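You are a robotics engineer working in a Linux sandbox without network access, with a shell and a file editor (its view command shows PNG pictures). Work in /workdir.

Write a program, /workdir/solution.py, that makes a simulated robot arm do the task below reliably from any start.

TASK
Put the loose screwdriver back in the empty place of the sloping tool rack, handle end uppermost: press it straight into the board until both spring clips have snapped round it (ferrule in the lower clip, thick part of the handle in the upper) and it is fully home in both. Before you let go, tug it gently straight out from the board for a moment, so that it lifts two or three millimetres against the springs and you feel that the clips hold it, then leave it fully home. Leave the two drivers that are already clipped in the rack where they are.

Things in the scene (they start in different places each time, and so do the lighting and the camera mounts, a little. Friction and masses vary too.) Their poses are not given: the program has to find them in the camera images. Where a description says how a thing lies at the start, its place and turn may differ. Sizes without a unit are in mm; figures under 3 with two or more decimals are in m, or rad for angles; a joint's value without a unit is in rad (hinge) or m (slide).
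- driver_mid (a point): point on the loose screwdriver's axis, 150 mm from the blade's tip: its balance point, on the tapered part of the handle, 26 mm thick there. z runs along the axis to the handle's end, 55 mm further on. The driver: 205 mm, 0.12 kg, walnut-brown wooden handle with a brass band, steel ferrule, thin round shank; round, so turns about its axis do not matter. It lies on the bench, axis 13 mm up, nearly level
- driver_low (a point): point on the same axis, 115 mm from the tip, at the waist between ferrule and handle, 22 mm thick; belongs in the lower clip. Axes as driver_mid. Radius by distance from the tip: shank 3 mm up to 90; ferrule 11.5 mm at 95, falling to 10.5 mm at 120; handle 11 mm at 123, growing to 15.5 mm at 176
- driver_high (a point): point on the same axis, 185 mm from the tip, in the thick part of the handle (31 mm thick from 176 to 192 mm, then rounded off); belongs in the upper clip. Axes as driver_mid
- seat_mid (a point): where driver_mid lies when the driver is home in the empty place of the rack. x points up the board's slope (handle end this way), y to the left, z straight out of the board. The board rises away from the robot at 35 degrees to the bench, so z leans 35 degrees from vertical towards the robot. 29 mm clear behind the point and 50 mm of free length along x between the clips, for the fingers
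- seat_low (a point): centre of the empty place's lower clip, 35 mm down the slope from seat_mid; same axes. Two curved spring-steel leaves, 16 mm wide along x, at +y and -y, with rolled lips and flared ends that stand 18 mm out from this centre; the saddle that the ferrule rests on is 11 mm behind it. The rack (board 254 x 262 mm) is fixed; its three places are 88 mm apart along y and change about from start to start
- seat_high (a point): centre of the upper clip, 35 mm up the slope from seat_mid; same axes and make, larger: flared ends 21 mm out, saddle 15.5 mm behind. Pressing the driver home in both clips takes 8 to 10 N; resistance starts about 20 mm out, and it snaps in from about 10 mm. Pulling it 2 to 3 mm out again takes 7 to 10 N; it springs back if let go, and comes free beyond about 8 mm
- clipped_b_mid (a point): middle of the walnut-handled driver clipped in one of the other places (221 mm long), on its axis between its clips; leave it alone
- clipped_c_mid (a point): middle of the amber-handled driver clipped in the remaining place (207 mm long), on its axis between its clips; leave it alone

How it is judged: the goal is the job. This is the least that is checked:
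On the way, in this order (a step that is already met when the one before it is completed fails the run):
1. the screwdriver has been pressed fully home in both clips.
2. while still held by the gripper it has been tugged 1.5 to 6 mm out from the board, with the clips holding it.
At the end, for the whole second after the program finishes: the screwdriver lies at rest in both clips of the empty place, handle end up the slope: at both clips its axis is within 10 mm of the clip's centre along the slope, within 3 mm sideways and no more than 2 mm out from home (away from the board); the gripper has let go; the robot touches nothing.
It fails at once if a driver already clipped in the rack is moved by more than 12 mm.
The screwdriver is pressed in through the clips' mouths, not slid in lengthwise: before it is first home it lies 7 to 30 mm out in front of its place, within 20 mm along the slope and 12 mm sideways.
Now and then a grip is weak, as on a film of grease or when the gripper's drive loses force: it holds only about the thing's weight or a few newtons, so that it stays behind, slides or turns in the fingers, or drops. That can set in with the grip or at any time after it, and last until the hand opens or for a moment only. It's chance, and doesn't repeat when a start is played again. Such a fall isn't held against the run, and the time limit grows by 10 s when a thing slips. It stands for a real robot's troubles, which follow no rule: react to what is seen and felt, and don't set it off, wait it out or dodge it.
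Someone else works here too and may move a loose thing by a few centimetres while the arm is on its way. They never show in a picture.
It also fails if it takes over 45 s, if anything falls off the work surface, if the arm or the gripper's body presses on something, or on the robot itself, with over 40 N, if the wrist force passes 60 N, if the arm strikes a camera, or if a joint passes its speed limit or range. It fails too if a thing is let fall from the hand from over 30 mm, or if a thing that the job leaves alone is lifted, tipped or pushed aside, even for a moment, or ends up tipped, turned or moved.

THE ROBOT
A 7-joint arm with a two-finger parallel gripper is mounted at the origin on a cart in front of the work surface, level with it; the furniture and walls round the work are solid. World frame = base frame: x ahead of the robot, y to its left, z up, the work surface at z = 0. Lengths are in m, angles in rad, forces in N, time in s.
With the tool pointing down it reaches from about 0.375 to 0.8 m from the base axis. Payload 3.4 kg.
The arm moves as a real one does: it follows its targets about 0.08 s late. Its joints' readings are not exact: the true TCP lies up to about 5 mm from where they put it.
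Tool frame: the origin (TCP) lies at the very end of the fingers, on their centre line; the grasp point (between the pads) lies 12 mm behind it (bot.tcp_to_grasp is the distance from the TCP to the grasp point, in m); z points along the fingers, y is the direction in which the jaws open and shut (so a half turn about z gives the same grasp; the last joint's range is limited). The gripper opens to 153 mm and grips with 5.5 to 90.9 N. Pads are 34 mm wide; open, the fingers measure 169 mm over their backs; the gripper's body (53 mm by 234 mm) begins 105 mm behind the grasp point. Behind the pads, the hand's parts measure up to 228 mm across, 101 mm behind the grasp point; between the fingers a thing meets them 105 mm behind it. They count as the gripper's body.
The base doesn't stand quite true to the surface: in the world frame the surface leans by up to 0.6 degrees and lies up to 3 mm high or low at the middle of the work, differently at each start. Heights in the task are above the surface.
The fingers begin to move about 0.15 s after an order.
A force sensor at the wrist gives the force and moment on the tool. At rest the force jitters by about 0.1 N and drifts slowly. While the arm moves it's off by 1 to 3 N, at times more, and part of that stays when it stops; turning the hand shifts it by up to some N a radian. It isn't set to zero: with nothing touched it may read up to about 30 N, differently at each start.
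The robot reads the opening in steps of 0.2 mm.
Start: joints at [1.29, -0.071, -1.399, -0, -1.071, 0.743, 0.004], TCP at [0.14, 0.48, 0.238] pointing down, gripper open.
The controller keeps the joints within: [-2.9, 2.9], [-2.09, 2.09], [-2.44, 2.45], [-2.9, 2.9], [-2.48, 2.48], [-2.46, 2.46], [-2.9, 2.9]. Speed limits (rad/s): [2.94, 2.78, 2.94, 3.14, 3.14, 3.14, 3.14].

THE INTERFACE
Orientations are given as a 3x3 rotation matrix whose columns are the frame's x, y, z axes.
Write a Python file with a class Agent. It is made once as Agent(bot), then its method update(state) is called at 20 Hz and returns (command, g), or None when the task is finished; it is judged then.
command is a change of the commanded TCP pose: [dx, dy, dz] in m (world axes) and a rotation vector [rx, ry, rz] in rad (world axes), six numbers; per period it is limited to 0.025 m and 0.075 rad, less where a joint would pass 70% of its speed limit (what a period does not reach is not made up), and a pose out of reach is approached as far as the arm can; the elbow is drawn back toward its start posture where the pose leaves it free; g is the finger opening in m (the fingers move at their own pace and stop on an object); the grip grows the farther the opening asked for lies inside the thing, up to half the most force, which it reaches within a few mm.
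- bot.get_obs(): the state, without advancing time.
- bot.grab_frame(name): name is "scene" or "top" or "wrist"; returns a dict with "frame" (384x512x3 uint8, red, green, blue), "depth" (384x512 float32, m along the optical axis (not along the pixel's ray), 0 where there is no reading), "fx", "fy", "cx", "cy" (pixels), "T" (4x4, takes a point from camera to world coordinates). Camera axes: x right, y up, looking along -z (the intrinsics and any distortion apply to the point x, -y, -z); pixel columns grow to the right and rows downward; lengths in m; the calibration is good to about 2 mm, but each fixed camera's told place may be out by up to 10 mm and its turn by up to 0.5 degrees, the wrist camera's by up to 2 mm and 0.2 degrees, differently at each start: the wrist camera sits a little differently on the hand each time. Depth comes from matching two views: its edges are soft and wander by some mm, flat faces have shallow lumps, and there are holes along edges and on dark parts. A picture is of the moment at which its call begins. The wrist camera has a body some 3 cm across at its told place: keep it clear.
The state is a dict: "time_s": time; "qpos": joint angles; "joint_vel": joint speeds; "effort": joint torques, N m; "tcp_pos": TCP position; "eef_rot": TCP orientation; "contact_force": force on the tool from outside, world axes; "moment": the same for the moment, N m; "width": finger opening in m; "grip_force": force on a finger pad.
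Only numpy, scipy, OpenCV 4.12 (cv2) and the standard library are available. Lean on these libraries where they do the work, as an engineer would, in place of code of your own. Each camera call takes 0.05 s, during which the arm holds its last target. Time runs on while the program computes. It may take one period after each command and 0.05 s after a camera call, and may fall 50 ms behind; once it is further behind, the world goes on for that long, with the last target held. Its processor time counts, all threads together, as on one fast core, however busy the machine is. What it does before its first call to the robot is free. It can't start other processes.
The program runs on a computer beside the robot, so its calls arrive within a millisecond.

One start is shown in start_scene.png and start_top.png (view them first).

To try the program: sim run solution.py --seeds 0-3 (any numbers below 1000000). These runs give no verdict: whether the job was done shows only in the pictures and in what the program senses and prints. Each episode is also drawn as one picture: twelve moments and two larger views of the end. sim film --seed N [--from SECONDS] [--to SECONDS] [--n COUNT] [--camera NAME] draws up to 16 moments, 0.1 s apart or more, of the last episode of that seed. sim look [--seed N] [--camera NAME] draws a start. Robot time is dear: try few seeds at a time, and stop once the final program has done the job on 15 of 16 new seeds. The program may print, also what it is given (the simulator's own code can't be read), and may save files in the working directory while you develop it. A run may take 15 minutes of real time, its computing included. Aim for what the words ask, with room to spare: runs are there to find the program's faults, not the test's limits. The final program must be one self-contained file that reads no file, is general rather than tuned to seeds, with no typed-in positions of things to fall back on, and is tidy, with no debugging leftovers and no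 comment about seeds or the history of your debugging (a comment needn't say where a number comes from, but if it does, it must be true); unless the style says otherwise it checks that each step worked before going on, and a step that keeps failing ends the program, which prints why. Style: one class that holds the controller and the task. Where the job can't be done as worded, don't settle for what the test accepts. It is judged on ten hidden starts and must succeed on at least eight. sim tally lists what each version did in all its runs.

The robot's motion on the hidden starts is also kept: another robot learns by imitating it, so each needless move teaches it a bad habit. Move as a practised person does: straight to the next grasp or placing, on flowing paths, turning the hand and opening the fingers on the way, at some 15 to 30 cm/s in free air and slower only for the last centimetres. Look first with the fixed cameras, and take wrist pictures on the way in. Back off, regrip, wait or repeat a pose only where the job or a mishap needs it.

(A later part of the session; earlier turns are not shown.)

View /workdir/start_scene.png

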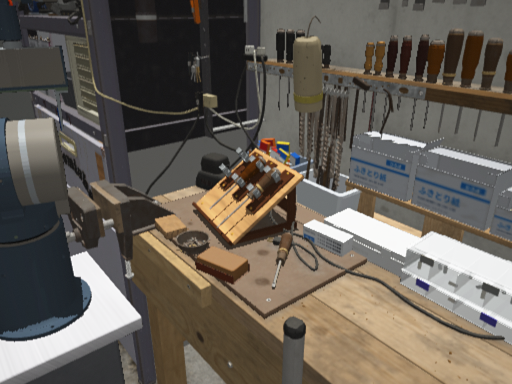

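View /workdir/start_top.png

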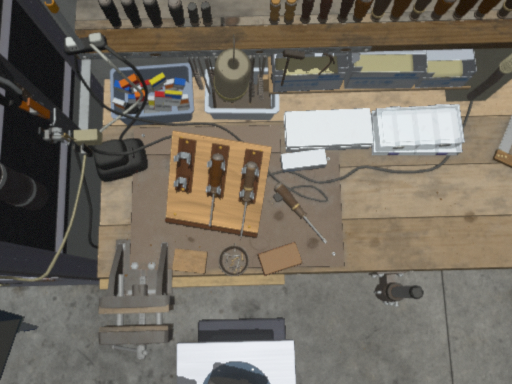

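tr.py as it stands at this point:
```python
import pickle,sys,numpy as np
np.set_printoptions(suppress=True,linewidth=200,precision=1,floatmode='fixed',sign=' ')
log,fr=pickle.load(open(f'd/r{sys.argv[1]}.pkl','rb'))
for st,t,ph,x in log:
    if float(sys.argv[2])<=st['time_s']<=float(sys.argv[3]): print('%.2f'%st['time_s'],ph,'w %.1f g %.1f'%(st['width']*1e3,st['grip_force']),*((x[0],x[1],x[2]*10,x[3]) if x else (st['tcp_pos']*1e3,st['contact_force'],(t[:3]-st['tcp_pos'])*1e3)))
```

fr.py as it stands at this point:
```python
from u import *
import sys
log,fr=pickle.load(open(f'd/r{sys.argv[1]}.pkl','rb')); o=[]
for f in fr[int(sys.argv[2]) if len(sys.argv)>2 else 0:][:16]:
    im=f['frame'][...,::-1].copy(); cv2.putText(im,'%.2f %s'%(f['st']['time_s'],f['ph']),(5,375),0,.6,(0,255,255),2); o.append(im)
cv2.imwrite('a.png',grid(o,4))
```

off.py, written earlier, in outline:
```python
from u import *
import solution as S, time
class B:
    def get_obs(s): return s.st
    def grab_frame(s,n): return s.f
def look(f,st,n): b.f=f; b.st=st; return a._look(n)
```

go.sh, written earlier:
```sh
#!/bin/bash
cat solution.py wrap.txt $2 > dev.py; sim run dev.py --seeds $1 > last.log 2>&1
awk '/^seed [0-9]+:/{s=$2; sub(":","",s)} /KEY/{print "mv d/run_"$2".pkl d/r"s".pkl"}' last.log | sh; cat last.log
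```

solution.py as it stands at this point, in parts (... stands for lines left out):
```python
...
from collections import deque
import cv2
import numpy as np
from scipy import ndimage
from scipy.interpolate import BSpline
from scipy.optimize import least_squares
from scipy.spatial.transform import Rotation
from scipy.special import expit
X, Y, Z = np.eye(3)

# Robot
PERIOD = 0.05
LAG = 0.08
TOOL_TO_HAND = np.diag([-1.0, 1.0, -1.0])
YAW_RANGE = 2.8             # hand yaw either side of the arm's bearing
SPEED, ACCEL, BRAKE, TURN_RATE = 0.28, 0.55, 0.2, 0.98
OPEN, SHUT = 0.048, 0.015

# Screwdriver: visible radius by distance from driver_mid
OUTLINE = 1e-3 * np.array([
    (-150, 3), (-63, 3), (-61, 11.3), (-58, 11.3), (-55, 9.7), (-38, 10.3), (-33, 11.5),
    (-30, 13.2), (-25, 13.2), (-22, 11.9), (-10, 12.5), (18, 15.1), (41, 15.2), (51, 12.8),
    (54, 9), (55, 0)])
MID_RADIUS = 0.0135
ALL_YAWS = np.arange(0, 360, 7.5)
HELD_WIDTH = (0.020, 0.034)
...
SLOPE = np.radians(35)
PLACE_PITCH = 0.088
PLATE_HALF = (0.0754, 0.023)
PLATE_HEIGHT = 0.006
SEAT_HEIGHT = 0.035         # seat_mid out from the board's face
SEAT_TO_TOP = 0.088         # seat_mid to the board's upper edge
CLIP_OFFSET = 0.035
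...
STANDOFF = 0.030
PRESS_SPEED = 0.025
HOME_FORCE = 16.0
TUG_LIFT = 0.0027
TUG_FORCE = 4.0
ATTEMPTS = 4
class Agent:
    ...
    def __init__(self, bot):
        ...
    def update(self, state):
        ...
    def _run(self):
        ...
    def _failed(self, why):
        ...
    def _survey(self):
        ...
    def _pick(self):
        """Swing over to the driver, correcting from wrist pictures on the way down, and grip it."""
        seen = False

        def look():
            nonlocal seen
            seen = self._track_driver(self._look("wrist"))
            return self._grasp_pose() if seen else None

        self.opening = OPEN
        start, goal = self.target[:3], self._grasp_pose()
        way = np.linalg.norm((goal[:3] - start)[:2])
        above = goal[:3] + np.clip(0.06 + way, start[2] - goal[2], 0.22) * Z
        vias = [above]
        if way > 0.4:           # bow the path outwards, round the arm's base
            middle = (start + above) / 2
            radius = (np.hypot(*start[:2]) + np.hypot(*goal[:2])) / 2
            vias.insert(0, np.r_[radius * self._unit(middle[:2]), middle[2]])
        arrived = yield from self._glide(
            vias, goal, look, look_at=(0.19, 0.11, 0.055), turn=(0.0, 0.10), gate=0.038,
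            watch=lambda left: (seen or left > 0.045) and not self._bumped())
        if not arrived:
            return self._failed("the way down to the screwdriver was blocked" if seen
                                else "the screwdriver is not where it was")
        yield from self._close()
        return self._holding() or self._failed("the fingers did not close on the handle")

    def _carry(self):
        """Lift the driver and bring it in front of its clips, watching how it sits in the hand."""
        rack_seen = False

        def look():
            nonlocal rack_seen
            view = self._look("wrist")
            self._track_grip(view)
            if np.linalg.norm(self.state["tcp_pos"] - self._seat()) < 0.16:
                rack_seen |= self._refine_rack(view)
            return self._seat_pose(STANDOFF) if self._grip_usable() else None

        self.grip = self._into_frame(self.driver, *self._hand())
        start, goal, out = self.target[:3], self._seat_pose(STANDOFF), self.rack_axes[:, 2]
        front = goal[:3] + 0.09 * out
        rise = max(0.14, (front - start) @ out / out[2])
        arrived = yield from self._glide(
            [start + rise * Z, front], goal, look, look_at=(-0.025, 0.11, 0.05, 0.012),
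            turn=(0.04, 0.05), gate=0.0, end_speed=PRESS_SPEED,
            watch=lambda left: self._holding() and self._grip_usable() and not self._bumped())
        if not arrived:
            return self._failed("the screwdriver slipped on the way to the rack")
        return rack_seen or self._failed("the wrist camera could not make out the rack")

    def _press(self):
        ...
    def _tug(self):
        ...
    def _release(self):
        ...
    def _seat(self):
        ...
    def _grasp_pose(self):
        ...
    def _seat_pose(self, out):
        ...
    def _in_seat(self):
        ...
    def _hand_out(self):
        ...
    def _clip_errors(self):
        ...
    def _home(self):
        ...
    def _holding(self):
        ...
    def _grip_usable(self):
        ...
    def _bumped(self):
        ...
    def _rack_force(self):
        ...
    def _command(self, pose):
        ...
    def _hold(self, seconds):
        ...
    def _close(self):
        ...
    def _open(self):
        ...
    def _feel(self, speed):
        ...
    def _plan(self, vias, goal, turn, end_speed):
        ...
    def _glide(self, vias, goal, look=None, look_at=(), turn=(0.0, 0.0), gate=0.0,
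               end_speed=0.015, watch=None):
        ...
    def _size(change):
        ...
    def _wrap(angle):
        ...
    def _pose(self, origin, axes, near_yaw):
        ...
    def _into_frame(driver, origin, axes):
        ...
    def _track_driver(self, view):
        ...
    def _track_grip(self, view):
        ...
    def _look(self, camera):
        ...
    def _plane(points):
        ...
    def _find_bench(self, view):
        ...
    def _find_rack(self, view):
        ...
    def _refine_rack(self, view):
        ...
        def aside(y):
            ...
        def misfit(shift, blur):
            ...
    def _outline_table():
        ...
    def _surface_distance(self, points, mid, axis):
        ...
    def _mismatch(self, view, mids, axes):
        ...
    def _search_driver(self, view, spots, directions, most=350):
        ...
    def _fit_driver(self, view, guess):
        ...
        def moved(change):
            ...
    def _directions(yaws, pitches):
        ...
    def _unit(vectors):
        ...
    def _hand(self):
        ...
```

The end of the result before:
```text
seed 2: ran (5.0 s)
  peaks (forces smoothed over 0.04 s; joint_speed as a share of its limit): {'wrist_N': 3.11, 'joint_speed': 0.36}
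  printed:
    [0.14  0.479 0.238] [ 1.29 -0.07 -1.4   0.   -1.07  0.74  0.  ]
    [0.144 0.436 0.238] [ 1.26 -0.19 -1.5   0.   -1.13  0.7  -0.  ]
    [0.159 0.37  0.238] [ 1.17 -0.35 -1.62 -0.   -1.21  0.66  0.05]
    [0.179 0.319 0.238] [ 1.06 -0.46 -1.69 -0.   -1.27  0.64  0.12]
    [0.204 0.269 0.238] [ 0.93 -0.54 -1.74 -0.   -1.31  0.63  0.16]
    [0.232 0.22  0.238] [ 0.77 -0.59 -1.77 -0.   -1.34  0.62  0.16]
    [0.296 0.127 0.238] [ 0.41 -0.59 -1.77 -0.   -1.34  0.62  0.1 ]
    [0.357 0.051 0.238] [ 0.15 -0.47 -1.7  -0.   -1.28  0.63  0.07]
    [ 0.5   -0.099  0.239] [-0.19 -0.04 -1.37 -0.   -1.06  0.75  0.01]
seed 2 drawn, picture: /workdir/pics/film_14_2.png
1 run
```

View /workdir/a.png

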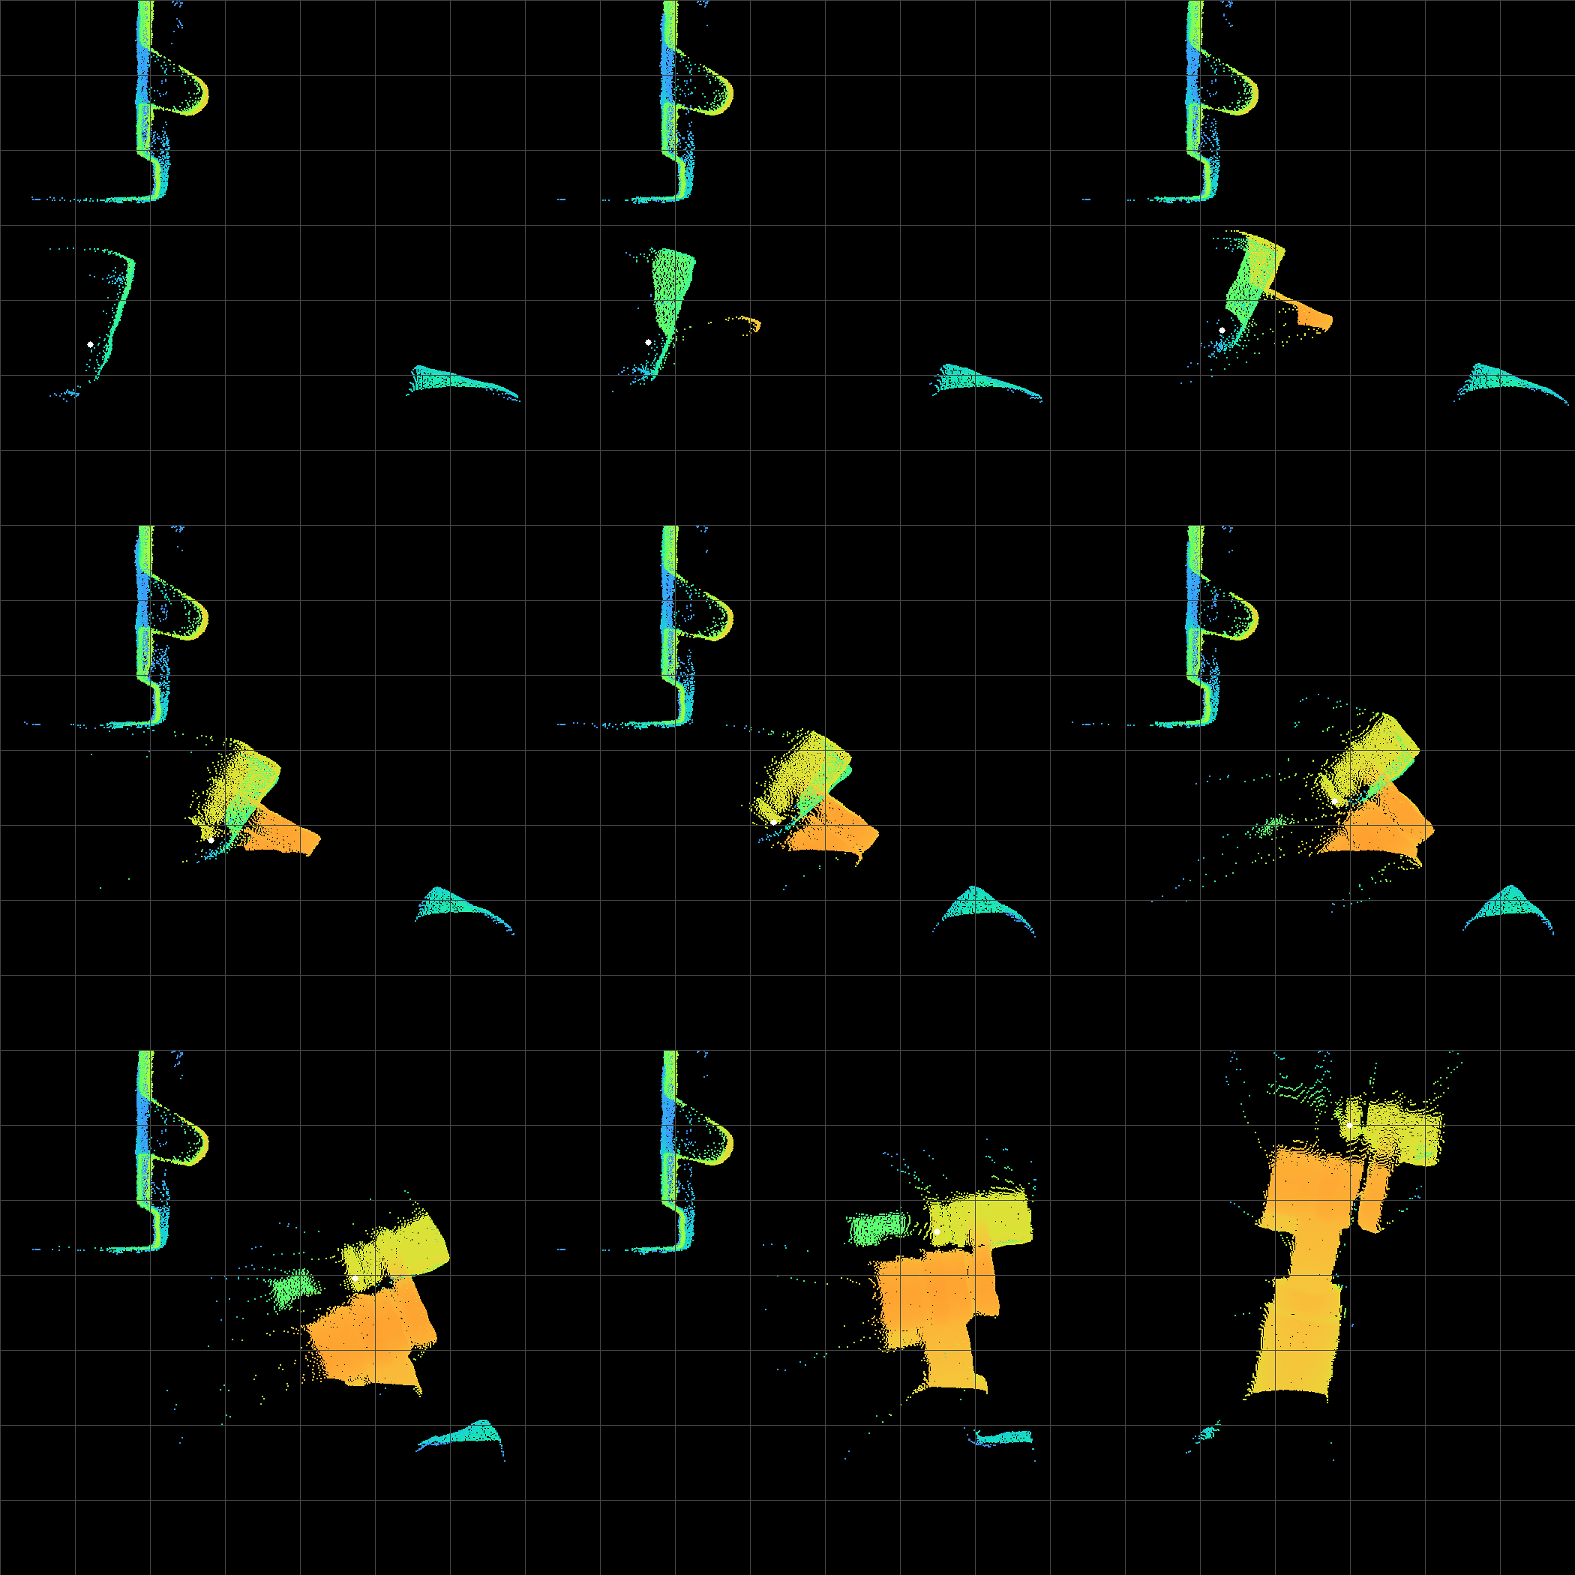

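```bash
cd /workdir; python3 - <<'E'
s=open('solution.py').read()
a=s.index("        if way > 0.4: "); b=s.index("        arrived = yield from self._glide(\n            vias")
s=s[:a]+'''        bearing, goal_bearing = np.arctan2(start[1], start[0]), np.arctan2(goal[1], goal[0])
        if abs(bearing) > 1.0:  # from beside the cart, draw the hand in so the wrist clears the furniture
            bearing += 0.15 * (goal_bearing - bearing)
            vias.insert(0, [TUCK_RADIUS * np.cos(bearing), TUCK_RADIUS * np.sin(bearing), start[2]])
'''+s[b:]
s=s.replace("OPEN, SHUT =","TUCK_RADIUS = 0.29\nOPEN, SHUT =")
open('solution.py','w').write(s)
E
./go.sh 0-1; python3 tr.py 0 3.5 30
```

```text
seed 0: ran (10.39 s, 0.14 s of it while the program computed)
  peaks (forces smoothed over 0.04 s; joint_speed as a share of its limit): {'wrist_N': 24.94, 'joint_speed': 0.67}
  printed:
      KEY 773964
      0.00 _pick/_glide w=152.8
         2.84 drv True [ 533.3 -100.9   16.6] [60.   2.5] -> [526.7 -99.   18.2] [58.2  3.3]
         3.14 drv True [526.7 -99.   18.2] [58.2  3.3] -> [526.9 -99.7  18.3] [58.4  3.3]
         3.49 drv True [526.9 -99.7  18.3] [58.4  3.3] -> [ 526.9 -100.1   18.4] [58.4  3.3]
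      4.19 _pick/_close/_hold w=48.1
      4.44 _pick/_close w=34.3
      4.54 _carry/_glide w=28.1
         4.84 grip [-0.3 -1.1  9.1] [-0.5  0.2]  
         6.24 grip [-0.3 -1.   9.2] [-0.8  0.1]  
         6.24 rack True [626.   94.5 150.2] [-11.1 -35.1   0.8]
         6.59 grip [-0.4 -1.2  9.2] [-0.5  0. ]  
         6.59 rack True [625.1  95.2 149.1] [-11.3 -35.    0.9]
         6.94 grip [-0.4 -1.1  9.2] [-0.6 -0. ] [  1.  -13.2  51.6   1.  -10.7  49.9] 
         6.94 rack True [625.3  94.7 149. ] [-11.3 -35.    0.9]
      7.19 _press w=28.1
         8.44 grip [ 4.9 -1.  10.6] [178.7   2.4]  [-1.9  9.7 22.1]
    8.4 s: the screwdriver did not go home
      8.44 _hold w=27.9
      8.99  w=27.9
      END [ 76.7  -2.    2.3 -63.1  -3.9   6.7]
seed 1: ran (12.23 s, 0.18 s of it while the program computed)
  peaks (forces smoothed over 0.04 s; joint_speed as a share of its limit): {'wrist_N': 23.79, 'joint_speed': 0.31}
  printed:
      KEY 753970
      0.00 _pick/_glide w=152.8
         3.63 drv True [ 487.2 -231.1    6.7] [-97.5   2.5] -> [ 501.7 -234.8   14.8] [-97.9   2.7]
         3.93 drv True [ 501.7 -234.8   14.8] [-97.9   2.7] -> [ 501.2 -235.9   14.9] [-97.5   2.6]
         4.23 drv True [ 501.2 -235.9   14.9] [-97.5   2.6] -> [ 500.8 -236.6   15. ] [-97.7   2.6]
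      4.93 _pick/_close/_hold w=48.1
      5.18 _pick/_close w=34.3
      5.28 _carry/_glide w=27.9
         5.58 grip [0.5 0.5 9.3] [0.9 0.2]  
         7.73 grip [0.6 0.6 9.3] [0.7 0. ]  
         7.73 rack True [572.3 179.  144.7] [ 10.3 -34.7   0.4]
         8.03 grip [0.5 0.5 9.3] [0.8 0.1]  
         8.03 rack True [572.1 178.2 144.4] [ 10.4 -34.7   0.3]
         8.38 grip [0.8 0.7 9.3] [0.7 0.1] [ 1.1 -1.4 49.   1.1 -1.4 49.1] 
         8.38 rack True [572.2 177.8 144.3] [ 10.3 -34.7   0.4]
      8.68 _press w=27.9
         10.28 grip None  [-2.8 -1.5 20.3]
    10.3 s: the screwdriver did not go home
      10.28 _hold w=27.9
      10.83  w=27.9
seed 0 drawn, picture: /workdir/pics/film_16_0.png
seed 1 drawn, picture: /workdir/pics/film_16_1.png
2 run
3.59 _pick/_glide w 48.1 g 0.0 [523.6 -96.6  52.8] [ 2.2  5.6 -9.4] [  2.6  -2.0 -14.1]
3.64 _pick/_glide w 48.1 g 0.0 [524.2 -97.1  47.3] [ 2.0  4.9 -9.7] [  2.4  -1.9 -13.9]
3.69 _pick/_glide w 48.1 g 0.0 [526.0 -97.9  41.9] [ 3.6  4.2 -8.3] [  0.8  -1.3 -13.2]
3.74 _pick/_glide w 48.1 g 0.0 [526.8 -98.5  36.5] [ 3.2  4.4 -8.7] [  0.2  -0.9 -12.0]
3.79 _pick/_glide w 48.1 g 0.0 [526.8 -98.8  31.4] [ 3.3  4.3 -8.4] [  0.2  -0.7 -10.6]
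3.84 _pick/_glide w 48.1 g 0.0 [526.8 -99.0  26.8] [ 3.6  5.0 -8.4] [ 0.3 -0.5 -9.2]
3.89 _pick/_glide w 48.1 g 0.0 [526.9 -99.2  22.7] [ 3.6  5.0 -9.4] [ 0.3 -0.4 -7.9]
3.94 _pick/_glide w 48.1 g 0.0 [526.9 -99.3  19.1] [ 2.7  5.5 -9.6] [ 0.3 -0.3 -6.6]
3.99 _pick/_glide w 48.1 g 0.0 [527.0 -99.4  16.2] [ 3.1  5.8 -8.3] [ 0.3 -0.3 -5.2]
4.04 _pick/_glide w 48.1 g 0.0 [527.1 -99.4  13.8] [ 3.3  5.1 -8.3] [ 0.2 -0.2 -4.0]
4.09 _pick/_glide w 48.1 g 0.0 [527.1 -99.4  11.9] [ 3.3  5.0 -8.7] [ 0.1 -0.2 -2.9]
4.14 _pick/_glide w 48.1 g 0.0 [527.2 -99.5  10.5] [ 3.1  4.3 -9.0] [ 0.1 -0.2 -1.6]
4.19 _pick/_close/_hold w 48.1 g 0.0 [527.3 -99.5   9.6] [ 3.3  4.7 -8.7] [-0.1 -0.1 -0.7]
4.24 _pick/_close/_hold w 48.1 g 0.0 [527.3 -99.5   9.2] [ 3.3  5.0 -8.3] [-0.1 -0.1 -0.3]
4.29 _pick/_close/_hold w 48.1 g 0.0 [527.3 -99.5   9.2] [ 3.3  5.1 -8.4] [-0.1 -0.1 -0.3]
4.34 _pick/_close/_hold w 48.1 g 0.0 [527.4 -99.6   9.2] [ 3.4  5.0 -8.5] [-0.1 -0.1 -0.3]
4.39 _pick/_close/_hold w 43.2 g 0.0 [527.4 -99.6   9.2] [ 3.4  4.9 -8.5] [-0.2 -0.1 -0.3]
4.44 _pick/_close w 34.3 g 0.0 [527.4 -99.6   9.2] [ 3.5  5.0 -8.4] [-0.2 -0.1 -0.3]
4.49 _pick/_close w 28.1 g 45.4 [527.5 -99.6   9.2] [ 3.4  5.1 -8.9] [-0.2 -0.1 -0.3]
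4.54 _carry/_glide w 28.1 g 45.3 [527.5 -99.6   9.2] [ 3.3  5.1 -8.6] [-0.3 -0.0  1.1]
4.59 _carry/_glide w 28.1 g 45.3 [527.5 -99.6   9.2] [ 3.6  5.2 -8.7] [-0.3 -0.0  3.8]
4.64 _carry/_glide w 28.1 g 45.3 [527.5 -99.6   9.4] [  4.0   4.8 -10.2] [-0.3  0.0  7.8]
4.69 _carry/_glide w 28.1 g 45.3 [526.9 -99.4  10.4] [  3.1   4.3 -10.7] [ 0.3 -0.1 12.2]
4.74 _carry/_glide w 28.1 g 45.3 [525.9 -99.1  13.1] [  3.1   4.4 -10.9] [ 1.4 -0.3 16.4]
4.79 _carry/_glide w 28.1 g 45.3 [525.4 -98.9  17.7] [  2.5   4.7 -11.6] [ 2.0 -0.1 25.2]
4.84 _carry/_glide w 28.1 g 45.3 [525.4 -98.9  24.3] [  3.6   4.5 -12.0] [  2.1   1.0  35.1]
4.94 _carry/_glide w 28.1 g 45.3 [527.9 -99.2  43.4] [ 5.6  4.6 -9.0] [-0.1  2.4 28.4]
4.99 _carry/_glide w 28.1 g 45.3 [528.6 -99.0  53.4] [  5.7   4.3 -11.1] [-0.5  3.6 32.1]
5.04 _carry/_glide w 28.1 g 45.3 [527.4 -97.9  65.3] [  2.3   4.0 -11.9] [  0.9   4.3  34.1]
5.09 _carry/_glide w 28.1 g 45.3 [527.7 -96.5  79.0] [  2.1   4.9 -12.3] [  1.0   4.9  34.3]
5.14 _carry/_glide w 28.1 g 45.3 [529.1 -94.3  93.7] [  0.6   3.8 -13.4] [  0.1   5.3  33.1]
5.19 _carry/_glide w 28.1 g 45.3 [530.6 -91.9 108.6] [  3.0   2.6 -10.4] [-0.9  5.7 31.1]
5.24 _carry/_glide w 28.1 g 45.3 [531.8 -89.6 123.2] [ 4.5  2.9 -8.7] [-1.5  6.5 28.8]
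5.29 _carry/_glide w 28.1 g 45.3 [532.6 -87.3 137.0] [ 4.7  3.4 -9.9] [-1.6  7.9 26.7]
5.34 _carry/_glide w 28.1 g 45.3 [533.0 -84.8 149.9] [ 3.7  4.3 -8.6] [-1.2  9.5 24.7]
5.39 _carry/_glide w 28.1 g 45.3 [533.4 -81.9 162.0] [  2.7   5.4 -10.8] [-0.8 11.1 22.9]
5.44 _carry/_glide w 28.1 g 45.3 [533.7 -78.3 173.5] [ 3.0  4.3 -8.5] [-0.2 12.5 20.8]
5.49 _carry/_glide w 28.1 g 45.3 [534.3 -74.2 184.3] [ 3.1  3.1 -7.8] [  0.3  13.9  18.5]
5.54 _carry/_glide w 28.1 g 45.3 [535.3 -69.6 194.4] [ 3.7  4.3 -7.6] [  0.4  15.3  16.1]
5.59 _carry/_glide w 28.1 g 45.3 [536.3 -64.7 203.5] [ 2.5  4.9 -7.7] [  0.6  16.6  13.6]
5.64 _carry/_glide w 28.1 g 45.3 [537.3 -59.3 211.7] [ 2.6  3.7 -8.8] [  0.9  18.1  11.1]
5.69 _carry/_glide w 28.1 g 45.3 [538.3 -53.5 218.9] [ 4.5  4.0 -6.8] [  1.2  19.5   8.7]
5.74 _carry/_glide w 28.1 g 45.3 [539.3 -47.1 225.1] [ 4.7  2.7 -7.2] [  1.5  20.8   6.2]
5.79 _carry/_glide w 28.1 g 45.3 [540.6 -40.1 230.3] [ 4.5  1.8 -7.6] [  1.8  21.8   3.7]
5.84 _carry/_glide w 28.1 g 45.3 [541.9 -32.3 234.6] [ 5.0  2.5 -9.3] [  2.0  22.6   1.2]
5.89 _carry/_glide w 28.1 g 45.3 [543.3 -24.4 237.9] [ 4.1  1.7 -7.2] [ 2.3 23.6 -1.3]
5.94 _carry/_glide w 28.1 g 45.3 [544.7 -16.2 240.2] [ 5.5  3.4 -7.6] [ 2.7 24.7 -3.6]
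5.99 _carry/_glide w 28.1 g 45.3 [546.2  -7.7 241.5] [ 5.9  4.2 -7.7] [ 3.1 25.0 -5.3]
6.04 _carry/_glide w 28.1 g 45.3 [ 547.5    1.3  241.8] [ 5.5  2.9 -7.5] [ 3.8 24.3 -6.3]
6.09 _carry/_glide w 28.1 g 45.3 [ 548.6   10.4  241.2] [ 4.7  4.3 -8.7] [ 4.9 23.1 -6.7]
6.14 _carry/_glide w 28.1 g 45.3 [ 550.1   19.3  240.3] [ 3.0  4.0 -8.2] [ 5.7 21.6 -7.1]
6.19 _carry/_glide w 28.1 g 45.3 [ 551.9   27.6  239.2] [ 3.6  2.4 -8.3] [ 8.1 24.8 -8.9]
6.24 _carry/_glide w 28.1 g 45.3 [ 553.9   35.4  237.9] [ 2.7  3.1 -8.0] [ 11.5  30.5 -11.5]
6.34 _carry/_glide w 28.1 g 45.3 [ 556.0   50.2  233.4] [ 2.2  3.8 -9.0] [ 13.4  23.5 -10.2]
6.39 _carry/_glide w 28.1 g 45.4 [ 557.8   55.5  231.7] [ 2.3  2.7 -9.6] [ 15.8  24.8 -12.4]
6.44 _carry/_glide w 28.1 g 45.3 [ 562.8   59.9  231.3] [ 3.3  1.8 -8.7] [ 15.0  25.8 -16.3]
6.49 _carry/_glide w 28.1 g 45.3 [ 567.9   66.4  229.4] [ 3.1  2.5 -8.8] [ 14.2  23.4 -19.2]
6.54 _carry/_glide w 28.1 g 45.3 [ 571.9   74.6  225.2] [ 2.9  2.8 -7.8] [ 16.3  19.5 -22.3]
6.59 _carry/_glide w 28.1 g 45.4 [ 575.5   81.8  219.4] [ 2.6  3.7 -9.3] [ 18.1  15.1 -23.9]
6.69 _carry/_glide w 28.1 g 45.4 [ 582.8   88.8  206.8] [ 5.7  3.9 -8.9] [ 14.2   9.2 -16.0]
6.74 _carry/_glide w 28.1 g 45.4 [ 586.1   89.0  201.8] [ 3.3  2.7 -8.3] [ 13.8   9.6 -15.5]
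6.79 _carry/_glide w 28.1 g 45.3 [ 590.8   89.1  197.4] [ 4.5  2.5 -8.8] [ 11.9   9.9 -15.1]
6.84 _carry/_glide w 28.1 g 45.3 [ 594.7   89.0  192.7] [ 5.2  2.5 -8.1] [ 10.4  10.2 -14.1]
6.89 _carry/_glide w 28.1 g 45.3 [ 597.9   88.7  188.1] [ 4.7  2.4 -7.4] [ 10.4  10.3 -14.0]
6.94 _carry/_glide w 28.1 g 45.3 [ 600.6   88.6  183.7] [ 4.0  3.0 -8.3] [ 10.3  10.1 -13.2]
7.04 _carry/_glide w 28.1 g 45.4 [ 604.3   88.1  175.8] [ 4.1  2.4 -9.1] [ 7.8 10.3 -7.2]
7.09 _carry/_glide w 28.1 g 45.3 [ 605.6   88.0  173.4] [ 3.4  3.2 -8.6] [ 7.6 10.1 -6.3]
7.14 _carry/_glide w 28.1 g 45.3 [ 607.5   88.1  171.6] [ 4.4  3.4 -7.7] [ 6.4  9.8 -5.5]
7.19 _press w 28.1 g 45.3 [ -0.2 -10.7  35.0] [ 0.5  0.3 -0.2] [ 1.7  9.4  0.0] [ 0.2 10.6 -6.2]
7.24 _press w 28.1 g 45.3 [ -0.3 -10.8  33.4] [-0.2  0.2 -1.2] [ 1.4  9.6  0.1] [ 0.3 10.7 -5.9]
7.29 _press w 28.1 g 45.3 [ -0.3 -10.7  32.2] [-0.6 -0.2 -0.5] [ 1.3  9.8  0.1] [ 0.3 10.6 -6.0]
7.34 _press w 28.1 g 45.3 [ -0.1 -10.5  31.2] [ 0.4 -0.5 -0.5] [ 1.5  9.7  0.0] [ 0.1 10.4 -6.2]
7.39 _press w 28.1 g 45.3 [  0.1 -10.2  30.1] [ 0.3  0.1  0.7] [ 1.9  9.6  0.2] [-0.2 10.1 -6.4]
7.44 _press w 28.1 g 45.3 [  0.3 -10.0  29.0] [-0.5  0.5  0.2] [ 2.3  9.5  0.2] [-0.3  9.9 -6.5]
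7.49 _press w 28.1 g 45.3 [ 0.3 -9.9 27.7] [ 0.3  0.9  1.7] [ 3.4  9.3  0.3] [-0.4  9.8 -6.5]
7.54 _press w 28.1 g 45.3 [ 0.4 -9.7 26.4] [ 0.7  2.3  2.2] [ 5.6  8.4  0.2] [-0.4  9.7 -6.4]
7.59 _press w 28.1 g 45.4 [ 0.7 -9.5 25.2] [ 0.5  2.3  7.2] [ 7.3  7.6  0.0] [-0.7  9.4 -6.4]
7.64 _press w 28.1 g 45.4 [ 0.8 -9.2 23.9] [ 0.1  3.6  6.6] [ 10.2   8.5   0.2] [-0.9  9.2 -6.4]
7.69 _press w 28.1 g 45.3 [ 0.9 -9.1 22.7] [ 0.3  4.6  7.8] [ 11.8   8.1   0.2] [-1.0  9.2 -6.4]
7.74 _press w 28.1 g 45.4 [ 1.1 -8.8 21.4] [-0.3  5.0  9.6] [11.8  9.4 -0.2] [-1.1  9.0 -6.4]
7.79 _press w 28.1 g 45.4 [ 1.0 -8.7 20.2] [-0.4  5.2  5.9] [ 14.4  10.2   0.2] [-1.1  9.0 -6.4]
7.84 _press w 28.1 g 45.4 [ 1.1 -8.4 18.9] [ 0.5  5.1  9.7] [ 14.6   9.9   0.0] [-1.1  8.8 -6.4]
7.89 _press w 28.1 g 45.3 [ 1.1 -8.0 17.7] [ 1.4  6.8  9.4] [ 17.8   9.3   0.3] [-1.2  8.6 -6.4]
7.94 _press w 28.1 g 45.3 [ 1.2 -7.7 16.5] [  1.1   6.4  10.0] [ 17.5   9.6   0.5] [-1.3  8.5 -6.5]
7.99 _press w 28.1 g 45.3 [ 1.3 -7.3 15.3] [ 0.6  5.5  9.4] [ 17.8   9.9   0.5] [-1.4  8.3 -6.6]
8.04 _press w 27.9 g 45.2 [ 1.4 -6.9 14.1] [  1.3   7.1  10.4] [ 18.4   8.2   0.7] [-1.4  8.1 -6.6]
8.09 _press w 27.9 g 45.2 [ 1.4 -6.6 12.9] [ 1.8  6.9  9.7] [ 17.5   8.0   0.3] [-1.5  8.0 -6.6]
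8.14 _press w 27.9 g 45.2 [ 1.5 -6.4 11.6] [ 1.9  6.5  9.7] [ 17.8   7.4   0.3] [-1.5  7.9 -6.7]
8.19 _press w 27.9 g 45.2 [ 1.4 -6.1 10.4] [ 2.3  7.2  8.7] [ 18.0   7.1   0.2] [-1.5  7.9 -6.6]
8.24 _press w 27.9 g 45.1 [ 1.4 -5.9  9.1] [  1.6   7.4  13.6] [ 20.3   8.4   1.0] [-1.4  7.9 -6.6]
8.29 _press w 27.9 g 45.1 [ 1.5 -5.4  7.8] [  0.5  10.0  13.6] [ 24.6   8.2   1.2] [-1.6  7.6 -6.6]
8.34 _press w 27.9 g 45.2 [ 1.7 -4.7  6.6] [  0.6  10.8  13.8] [ 28.5   8.6   1.1] [-1.7  7.3 -6.6]
8.39 _press w 27.9 g 45.4 [ 1.8 -4.1  5.5] [  0.5  10.4  15.8] [ 27.9   9.9   0.1] [-1.8  6.9 -5.9]
8.44 _hold w 27.9 g 45.5 [ 7.0 -3.4  5.9] [-1.9  9.7 22.1] [25.8 11.5 -0.1] [-1.8  6.5 -4.9]
8.54 _hold w 27.9 g 45.4 [ 6.7 -3.1  4.7] [-1.5 10.0 18.2] [25.8 10.0 -0.0] [-1.4  6.3 -3.8]
8.59 _hold w 27.9 g 45.5 [ 6.8 -3.1  4.6] [-2.7 10.6 18.1] [27.5 13.0 -0.7] [-1.5  6.3 -3.7]
8.64 _hold w 27.9 g 45.5 [ 6.8 -3.1  4.6] [-2.8 11.2 13.2] [29.4 12.8 -1.1] [-1.5  6.2 -3.7]
8.69 _hold w 27.9 g 45.6 [ 6.8 -3.0  4.6] [-2.8 11.7 10.6] [30.1 13.1 -1.6] [-1.5  6.2 -3.6]
8.74 _hold w 27.9 g 45.6 [ 6.8 -3.0  4.5] [-2.4 11.3 11.1] [29.4 12.4 -1.7] [-1.5  6.2 -3.6]
8.79 _hold w 27.9 g 45.6 [ 6.8 -3.0  4.5] [-2.3 11.2 11.6] [28.7 12.2 -1.8] [-1.5  6.2 -3.6]
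8.84 _hold w 27.9 g 45.6 [ 6.8 -3.0  4.5] [-2.4 11.0 11.9] [28.4 12.4 -1.6] [-1.5  6.2 -3.6]
8.89 _hold w 27.9 g 45.6 [ 6.8 -3.0  4.5] [-2.6 10.9 12.3] [28.2 12.6 -1.8] [-1.5  6.2 -3.6]
8.94 _hold w 27.9 g 45.6 [ 6.8 -3.0  4.5] [-2.5 10.7 12.2] [27.8 12.7 -1.8] [-1.5  6.2 -3.6]
8.99  w 27.9 g 45.6 [ 6.8 -3.0  4.5] [-2.7 10.6 13.2] [27.5 12.7 -1.8] [-1.5  6.1 -3.6]
```

```bash
cd /workdir; python3 tr.py 1 8.5 30; python3 fr.py 1; python3 -c "
from off import *
log,fr=pickle.load(open('d/r0.pkl','rb'))
for st,t,ph,x in log:
    if 5.4<st['time_s']<6.9: print(round(st['time_s'],2),st['qpos'],st['joint_vel'])
o=[]
for n in (0,1):
  log,fr=pickle.load(open(f'd/r{n}.pkl','rb'))
  for f in fr[-4:-2]:
    v=look(f,f['st'],'wrist'); O,A=a._hand(); z=(v['points']-O)@A[:,2]; im=cv2.applyColorMap(np.clip((z+.035)/.08*255,0,255).astype('u1'),cv2.COLORMAP_TURBO); im[~v['valid']]//=3
    o+=[up(x[140:310,160:320],3) for x in (f['frame'][...,::-1],im)]
    g=(O+A@[0,0,.0093],A[:,0]); print(a._mismatch(v,g[0][None],g[1][None]))
cv2.imwrite('b.png',grid(o,4))
"
```

View /workdir/b.png

```text
8.53 _carry/_glide w 27.9 g 45.3 [ 555.8  174.2  167.6] [-2.2 -5.0 -4.5] [ 3.8  0.6 -5.3]
8.58 _carry/_glide w 27.9 g 45.3 [ 557.7  174.9  165.7] [-1.0 -4.3 -4.6] [ 2.7  0.1 -4.6]
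8.63 _carry/_glide w 27.9 g 45.3 [ 559.0  175.1  163.8] [-1.4 -4.5 -4.2] [ 1.4 -0.2 -2.7]
8.68 _press w 27.9 g 45.3 [  0.6   0.2  31.2] [ 0.1 -0.3 -0.6] [-0.4  9.5  1.0] [-0.2 -0.1 -2.4]
8.73 _press w 27.9 g 45.3 [ 0.3 -0.1 30.2] [-0.1 -0.7 -0.5] [-0.6 10.0  1.0] [ 0.1  0.2 -2.6]
8.78 _press w 27.9 g 45.3 [ 0.5 -0.2 29.5] [-0.1 -0.4  0.1] [-0.5  9.9  1.0] [-0.1  0.3 -3.3]
8.83 _press w 27.9 g 45.3 [ 1.3 -0.1 28.8] [ 0.4 -0.6  0.7] [-0.3  9.6  1.0] [-0.9  0.1 -3.8]
8.88 _press w 27.9 g 45.3 [  1.7   0.0  27.8] [ 0.2 -0.6  0.8] [-0.3  9.5  1.0] [-1.3  0.0 -4.1]
8.93 _press w 27.9 g 45.3 [  1.7   0.1  26.6] [-0.5 -0.2  0.3] [-0.4  9.6  1.1] [-1.3 -0.0 -4.1]
8.98 _press w 27.9 g 45.3 [  1.4   0.0  25.1] [-0.0 -0.3  0.3] [-0.4  9.6  0.9] [-1.1  0.0 -3.9]
9.03 _press w 27.9 g 45.3 [  1.1   0.0  23.6] [ 0.0 -0.9 -0.1] [-0.4  9.8  1.0] [-0.7  0.0 -3.6]
9.08 _press w 27.9 g 45.3 [  0.9   0.0  22.2] [ 0.1 -0.4  0.5] [ 0.6  9.5  1.2] [-0.5  0.0 -3.4]
9.13 _press w 27.9 g 45.3 [  0.7   0.0  20.8] [ 0.1 -0.2  2.1] [ 0.2  9.1  1.1] [-0.3  0.0 -3.3]
9.18 _press w 27.9 g 45.3 [  0.8   0.1  19.5] [ 0.6 -0.1  3.0] [ 0.4  9.2  1.1] [-0.4 -0.0 -3.3]
9.23 _press w 27.9 g 45.3 [  0.9   0.1  18.3] [ 0.9 -0.1  6.1] [-0.2  9.0  1.1] [-0.5 -0.0 -3.3]
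9.28 _press w 27.9 g 45.3 [  1.1   0.1  17.2] [ 0.7  0.1  6.5] [ 0.0  9.3  1.0] [-0.7 -0.0 -3.4]
9.33 _press w 27.9 g 45.3 [  1.1   0.1  16.0] [ 0.7 -0.2  8.3] [-0.3  8.9  1.1] [-0.7 -0.0 -3.5]
9.38 _press w 27.9 g 45.3 [  1.2   0.1  14.8] [ 0.5 -0.8  6.2] [-1.3  8.7  0.9] [-0.8 -0.1 -3.5]
9.43 _press w 27.9 g 45.3 [  1.2   0.1  13.5] [ 0.8 -0.4  8.3] [-2.4  8.5  1.4] [-0.8 -0.0 -3.5]
9.48 _press w 27.9 g 45.4 [  1.2   0.1  12.2] [ 0.0 -0.3  6.0] [-1.0 10.4  1.3] [-0.8 -0.0 -3.5]
9.53 _press w 27.9 g 45.3 [  1.0   0.1  10.9] [ 0.4  0.0  6.6] [-0.6  9.0  1.4] [-0.6 -0.0 -3.4]
9.58 _press w 27.9 g 45.3 [ 0.8  0.1  9.6] [ 1.1 -0.3  6.0] [-1.8  9.4  1.1] [-0.4 -0.0 -3.3]
9.63 _press w 27.9 g 45.3 [ 0.6  0.1  8.2] [ 1.0  0.4  1.3] [ 0.9  9.9  0.9] [-0.2  0.0 -3.2]
9.68 _press w 27.9 g 45.3 [ 0.5  0.1  6.9] [ 0.9  0.1  5.0] [  1.5  10.4   1.3] [-0.1 -0.0 -3.1]
9.73 _press w 27.9 g 45.4 [ 0.4  0.1  5.6] [ 1.2 -0.6  2.6] [-1.1 10.1  1.8] [-0.0 -0.0 -2.2]
9.78 _press w 27.9 g 45.3 [ 0.3  0.1  4.3] [ 1.1 -1.0 -0.9] [-1.5  9.5  1.4] [ 0.2 -0.0 -1.3]
9.83 _press w 27.9 g 45.3 [-0.0  0.0  3.2] [ 1.0 -0.3  0.3] [ 0.1  9.1  1.2] [ 0.4  0.0 -0.7]
9.88 _press w 27.9 g 45.3 [-0.3 -0.0  2.6] [ 0.5 -0.1 -0.1] [ 0.9  9.4  1.0] [ 0.8  0.1 -0.4]
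9.93 _press w 27.9 g 45.3 [-0.3 -0.0  2.3] [ 0.6  0.1 -3.1] [ 0.3  9.1  1.0] [ 0.8  0.1 -0.5]
9.98 _press w 27.9 g 45.3 [-0.2  0.0  2.0] [ 0.3  0.2 -3.8] [ 1.1  9.0  0.9] [ 0.6  0.0 -0.6]
10.03 _press w 27.9 g 45.3 [-0.0  0.1  1.7] [ 0.2 -0.5 -3.8] [-0.3  9.1  1.2] [ 0.5 -0.0 -0.8]
10.08 _press w 27.9 g 45.3 [-0.0  0.1  1.4] [ 0.6 -1.1 -2.8] [-1.4  9.0  1.2] [ 0.4  0.0 -0.9]
10.13 _press w 27.9 g 45.3 [ 0.1  0.0  1.1] [ 0.4 -1.2 -0.8] [-2.3  9.0  1.4] [ 0.3  0.0 -0.9]
10.18 _press w 27.9 g 45.3 [ 0.1  0.0  0.7] [ 0.8 -1.1  0.6] [-2.5  9.0  1.3] [ 0.3  0.0 -1.0]
10.23 _press w 27.9 g 45.4 [ 0.2  0.0  0.4] [ 0.0 -1.7 11.1] [-3.1  9.8  1.4] [ 0.2  0.0 -1.1]
10.28 _hold w 27.9 g 45.5 [ 576.9  178.1  136.6] [-14.7  -8.7  10.5] [ 0.6  0.2 -0.7]
10.38 _hold w 27.9 g 45.6 [ 577.0  178.1  136.5] [-19.3  -9.0  12.9] [ 0.5  0.1 -0.6]
10.43 _hold w 27.9 g 45.6 [ 577.0  178.1  136.5] [-18.7  -8.7  12.3] [ 0.5  0.1 -0.6]
10.48 _hold w 27.9 g 45.6 [ 577.0  178.1  136.5] [-19.0  -8.7  12.3] [ 0.5  0.2 -0.6]
10.53 _hold w 27.9 g 45.6 [ 577.0  178.1  136.5] [-18.6  -8.8  11.9] [ 0.5  0.2 -0.7]
10.58 _hold w 27.9 g 45.6 [ 577.0  178.1  136.5] [-18.7  -8.8  12.2] [ 0.5  0.2 -0.7]
10.63 _hold w 27.9 g 45.6 [ 577.0  178.1  136.5] [-18.8  -8.6  12.0] [ 0.5  0.2 -0.7]
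10.68 _hold w 27.9 g 45.6 [ 577.0  178.1  136.5] [-19.0  -8.8  12.1] [ 0.5  0.2 -0.6]
10.73 _hold w 27.9 g 45.6 [ 577.0  178.1  136.6] [-18.9  -8.7  12.1] [ 0.5  0.1 -0.7]
10.78 _hold w 27.9 g 45.6 [ 577.0  178.1  136.5] [-18.9  -8.4  11.9] [ 0.5  0.2 -0.6]
10.83  w 27.9 g 45.6 [ 577.0  178.1  136.5] [-18.8  -9.0  11.8] [ 0.5  0.2 -0.7]
5.44 [-0.28 -0.09 -1.57  0.15 -1.    0.56 -1.03] [-0.1  -0.48 -0.06  0.26 -0.14 -0.02  0.8 ]
5.49 [-0.28 -0.12 -1.57  0.16 -1.01  0.56 -0.99] [-0.06 -0.5  -0.11  0.24 -0.14 -0.11  0.85]
5.54 [-0.28 -0.14 -1.58  0.17 -1.02  0.55 -0.94] [-0.01 -0.53 -0.17  0.21 -0.12 -0.16  0.9 ]
5.59 [-0.28 -0.17 -1.59  0.18 -1.02  0.54 -0.9 ] [ 0.03 -0.55 -0.22  0.18 -0.11 -0.21  0.95]
5.64 [-0.28 -0.2  -1.6   0.19 -1.03  0.53 -0.85] [ 0.09 -0.57 -0.28  0.13 -0.1  -0.27  1.  ]
5.69 [-0.28 -0.23 -1.62  0.2  -1.03  0.52 -0.8 ] [ 0.15 -0.59 -0.33  0.08 -0.09 -0.32  1.05]
5.74 [-0.27 -0.26 -1.63  0.2  -1.04  0.5  -0.74] [ 0.23 -0.61 -0.38  0.02 -0.07 -0.37  1.11]
5.79 [-0.25 -0.29 -1.65  0.2  -1.04  0.48 -0.68] [ 0.31 -0.62 -0.42 -0.02 -0.06 -0.42  1.18]
5.84 [-0.24 -0.32 -1.68  0.2  -1.04  0.46 -0.62] [ 0.4  -0.63 -0.46 -0.11 -0.04 -0.46  1.26]
5.89 [-0.21 -0.35 -1.7   0.19 -1.04  0.43 -0.56] [ 0.5  -0.63 -0.49 -0.21 -0.03 -0.5   1.34]
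5.94 [-0.19 -0.38 -1.73  0.18 -1.04  0.41 -0.49] [ 0.61 -0.62 -0.52 -0.31 -0.01 -0.53  1.44]
5.99 [-0.15 -0.41 -1.75  0.16 -1.04  0.38 -0.41] [ 0.73 -0.6  -0.54 -0.43  0.   -0.56  1.56]
6.04 [-0.11 -0.44 -1.78  0.13 -1.04  0.35 -0.33] [ 0.85 -0.57 -0.55 -0.55  0.   -0.56  1.67]
6.09 [-0.07 -0.47 -1.81  0.1  -1.04  0.32 -0.24] [ 0.95 -0.52 -0.54 -0.68  0.03 -0.54  1.78]
6.14 [-0.02 -0.49 -1.83  0.06 -1.04  0.3  -0.15] [ 1.03 -0.46 -0.51 -0.81  0.06 -0.51  1.88]
6.19 [ 0.04 -0.51 -1.86  0.02 -1.04  0.27 -0.05] [ 1.11 -0.38 -0.48 -0.93  0.07 -0.47  1.98]
6.24 [ 0.09 -0.53 -1.88 -0.03 -1.03  0.25  0.05] [ 1.17 -0.29 -0.44 -1.06  0.09 -0.4   2.08]
6.34 [ 0.19 -0.55 -1.91 -0.11 -1.03  0.23  0.2 ] [ 0.66 -0.04 -0.2  -0.5   0.05 -0.11  1.29]
6.39 [ 0.23 -0.55 -1.92 -0.15 -1.02  0.22  0.28] [ 0.8   0.05 -0.16 -0.83  0.13 -0.16  1.68]
6.44 [ 0.27 -0.54 -1.93 -0.19 -1.01  0.21  0.36] [ 0.91  0.14 -0.16 -0.98  0.2  -0.14  1.57]
6.49 [ 0.31 -0.53 -1.94 -0.24 -1.    0.2   0.44] [ 0.8   0.23 -0.14 -0.76  0.23 -0.09  1.25]
6.54 [ 0.35 -0.52 -1.95 -0.27 -0.99  0.2   0.49] [ 0.57  0.31 -0.1  -0.47  0.23 -0.07  0.88]
6.59 [ 0.37 -0.5  -1.95 -0.29 -0.98  0.2   0.53] [ 0.32  0.37 -0.04 -0.25  0.24 -0.07  0.55]
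6.69 [ 0.38 -0.47 -1.95 -0.3  -0.96  0.19  0.56] [-0.02  0.28  0.01 -0.03  0.13 -0.04  0.17]
6.74 [ 0.38 -0.45 -1.95 -0.3  -0.95  0.19  0.56] [-0.05  0.29  0.01 -0.04  0.21 -0.09  0.15]
6.79 [ 0.38 -0.44 -1.95 -0.3  -0.94  0.18  0.57] [-0.06  0.29 -0.   -0.04  0.2  -0.1   0.11]
6.84 [ 0.38 -0.42 -1.95 -0.3  -0.93  0.18  0.58] [-0.06  0.27 -0.01 -0.03  0.17 -0.09  0.08]
6.89 [ 0.37 -0.41 -1.95 -0.31 -0.92  0.17  0.58] [-0.05  0.23 -0.01 -0.02  0.15 -0.08  0.06]
(array([0.1], dtype=float32), array([0.54], dtype=float32))
(array([0.38], dtype=float32), array([0.68], dtype=float32))
(array([0.11], dtype=float32), array([0.57], dtype=float32))
(array([0.1], dtype=float32), array([0.71], dtype=float32))
```

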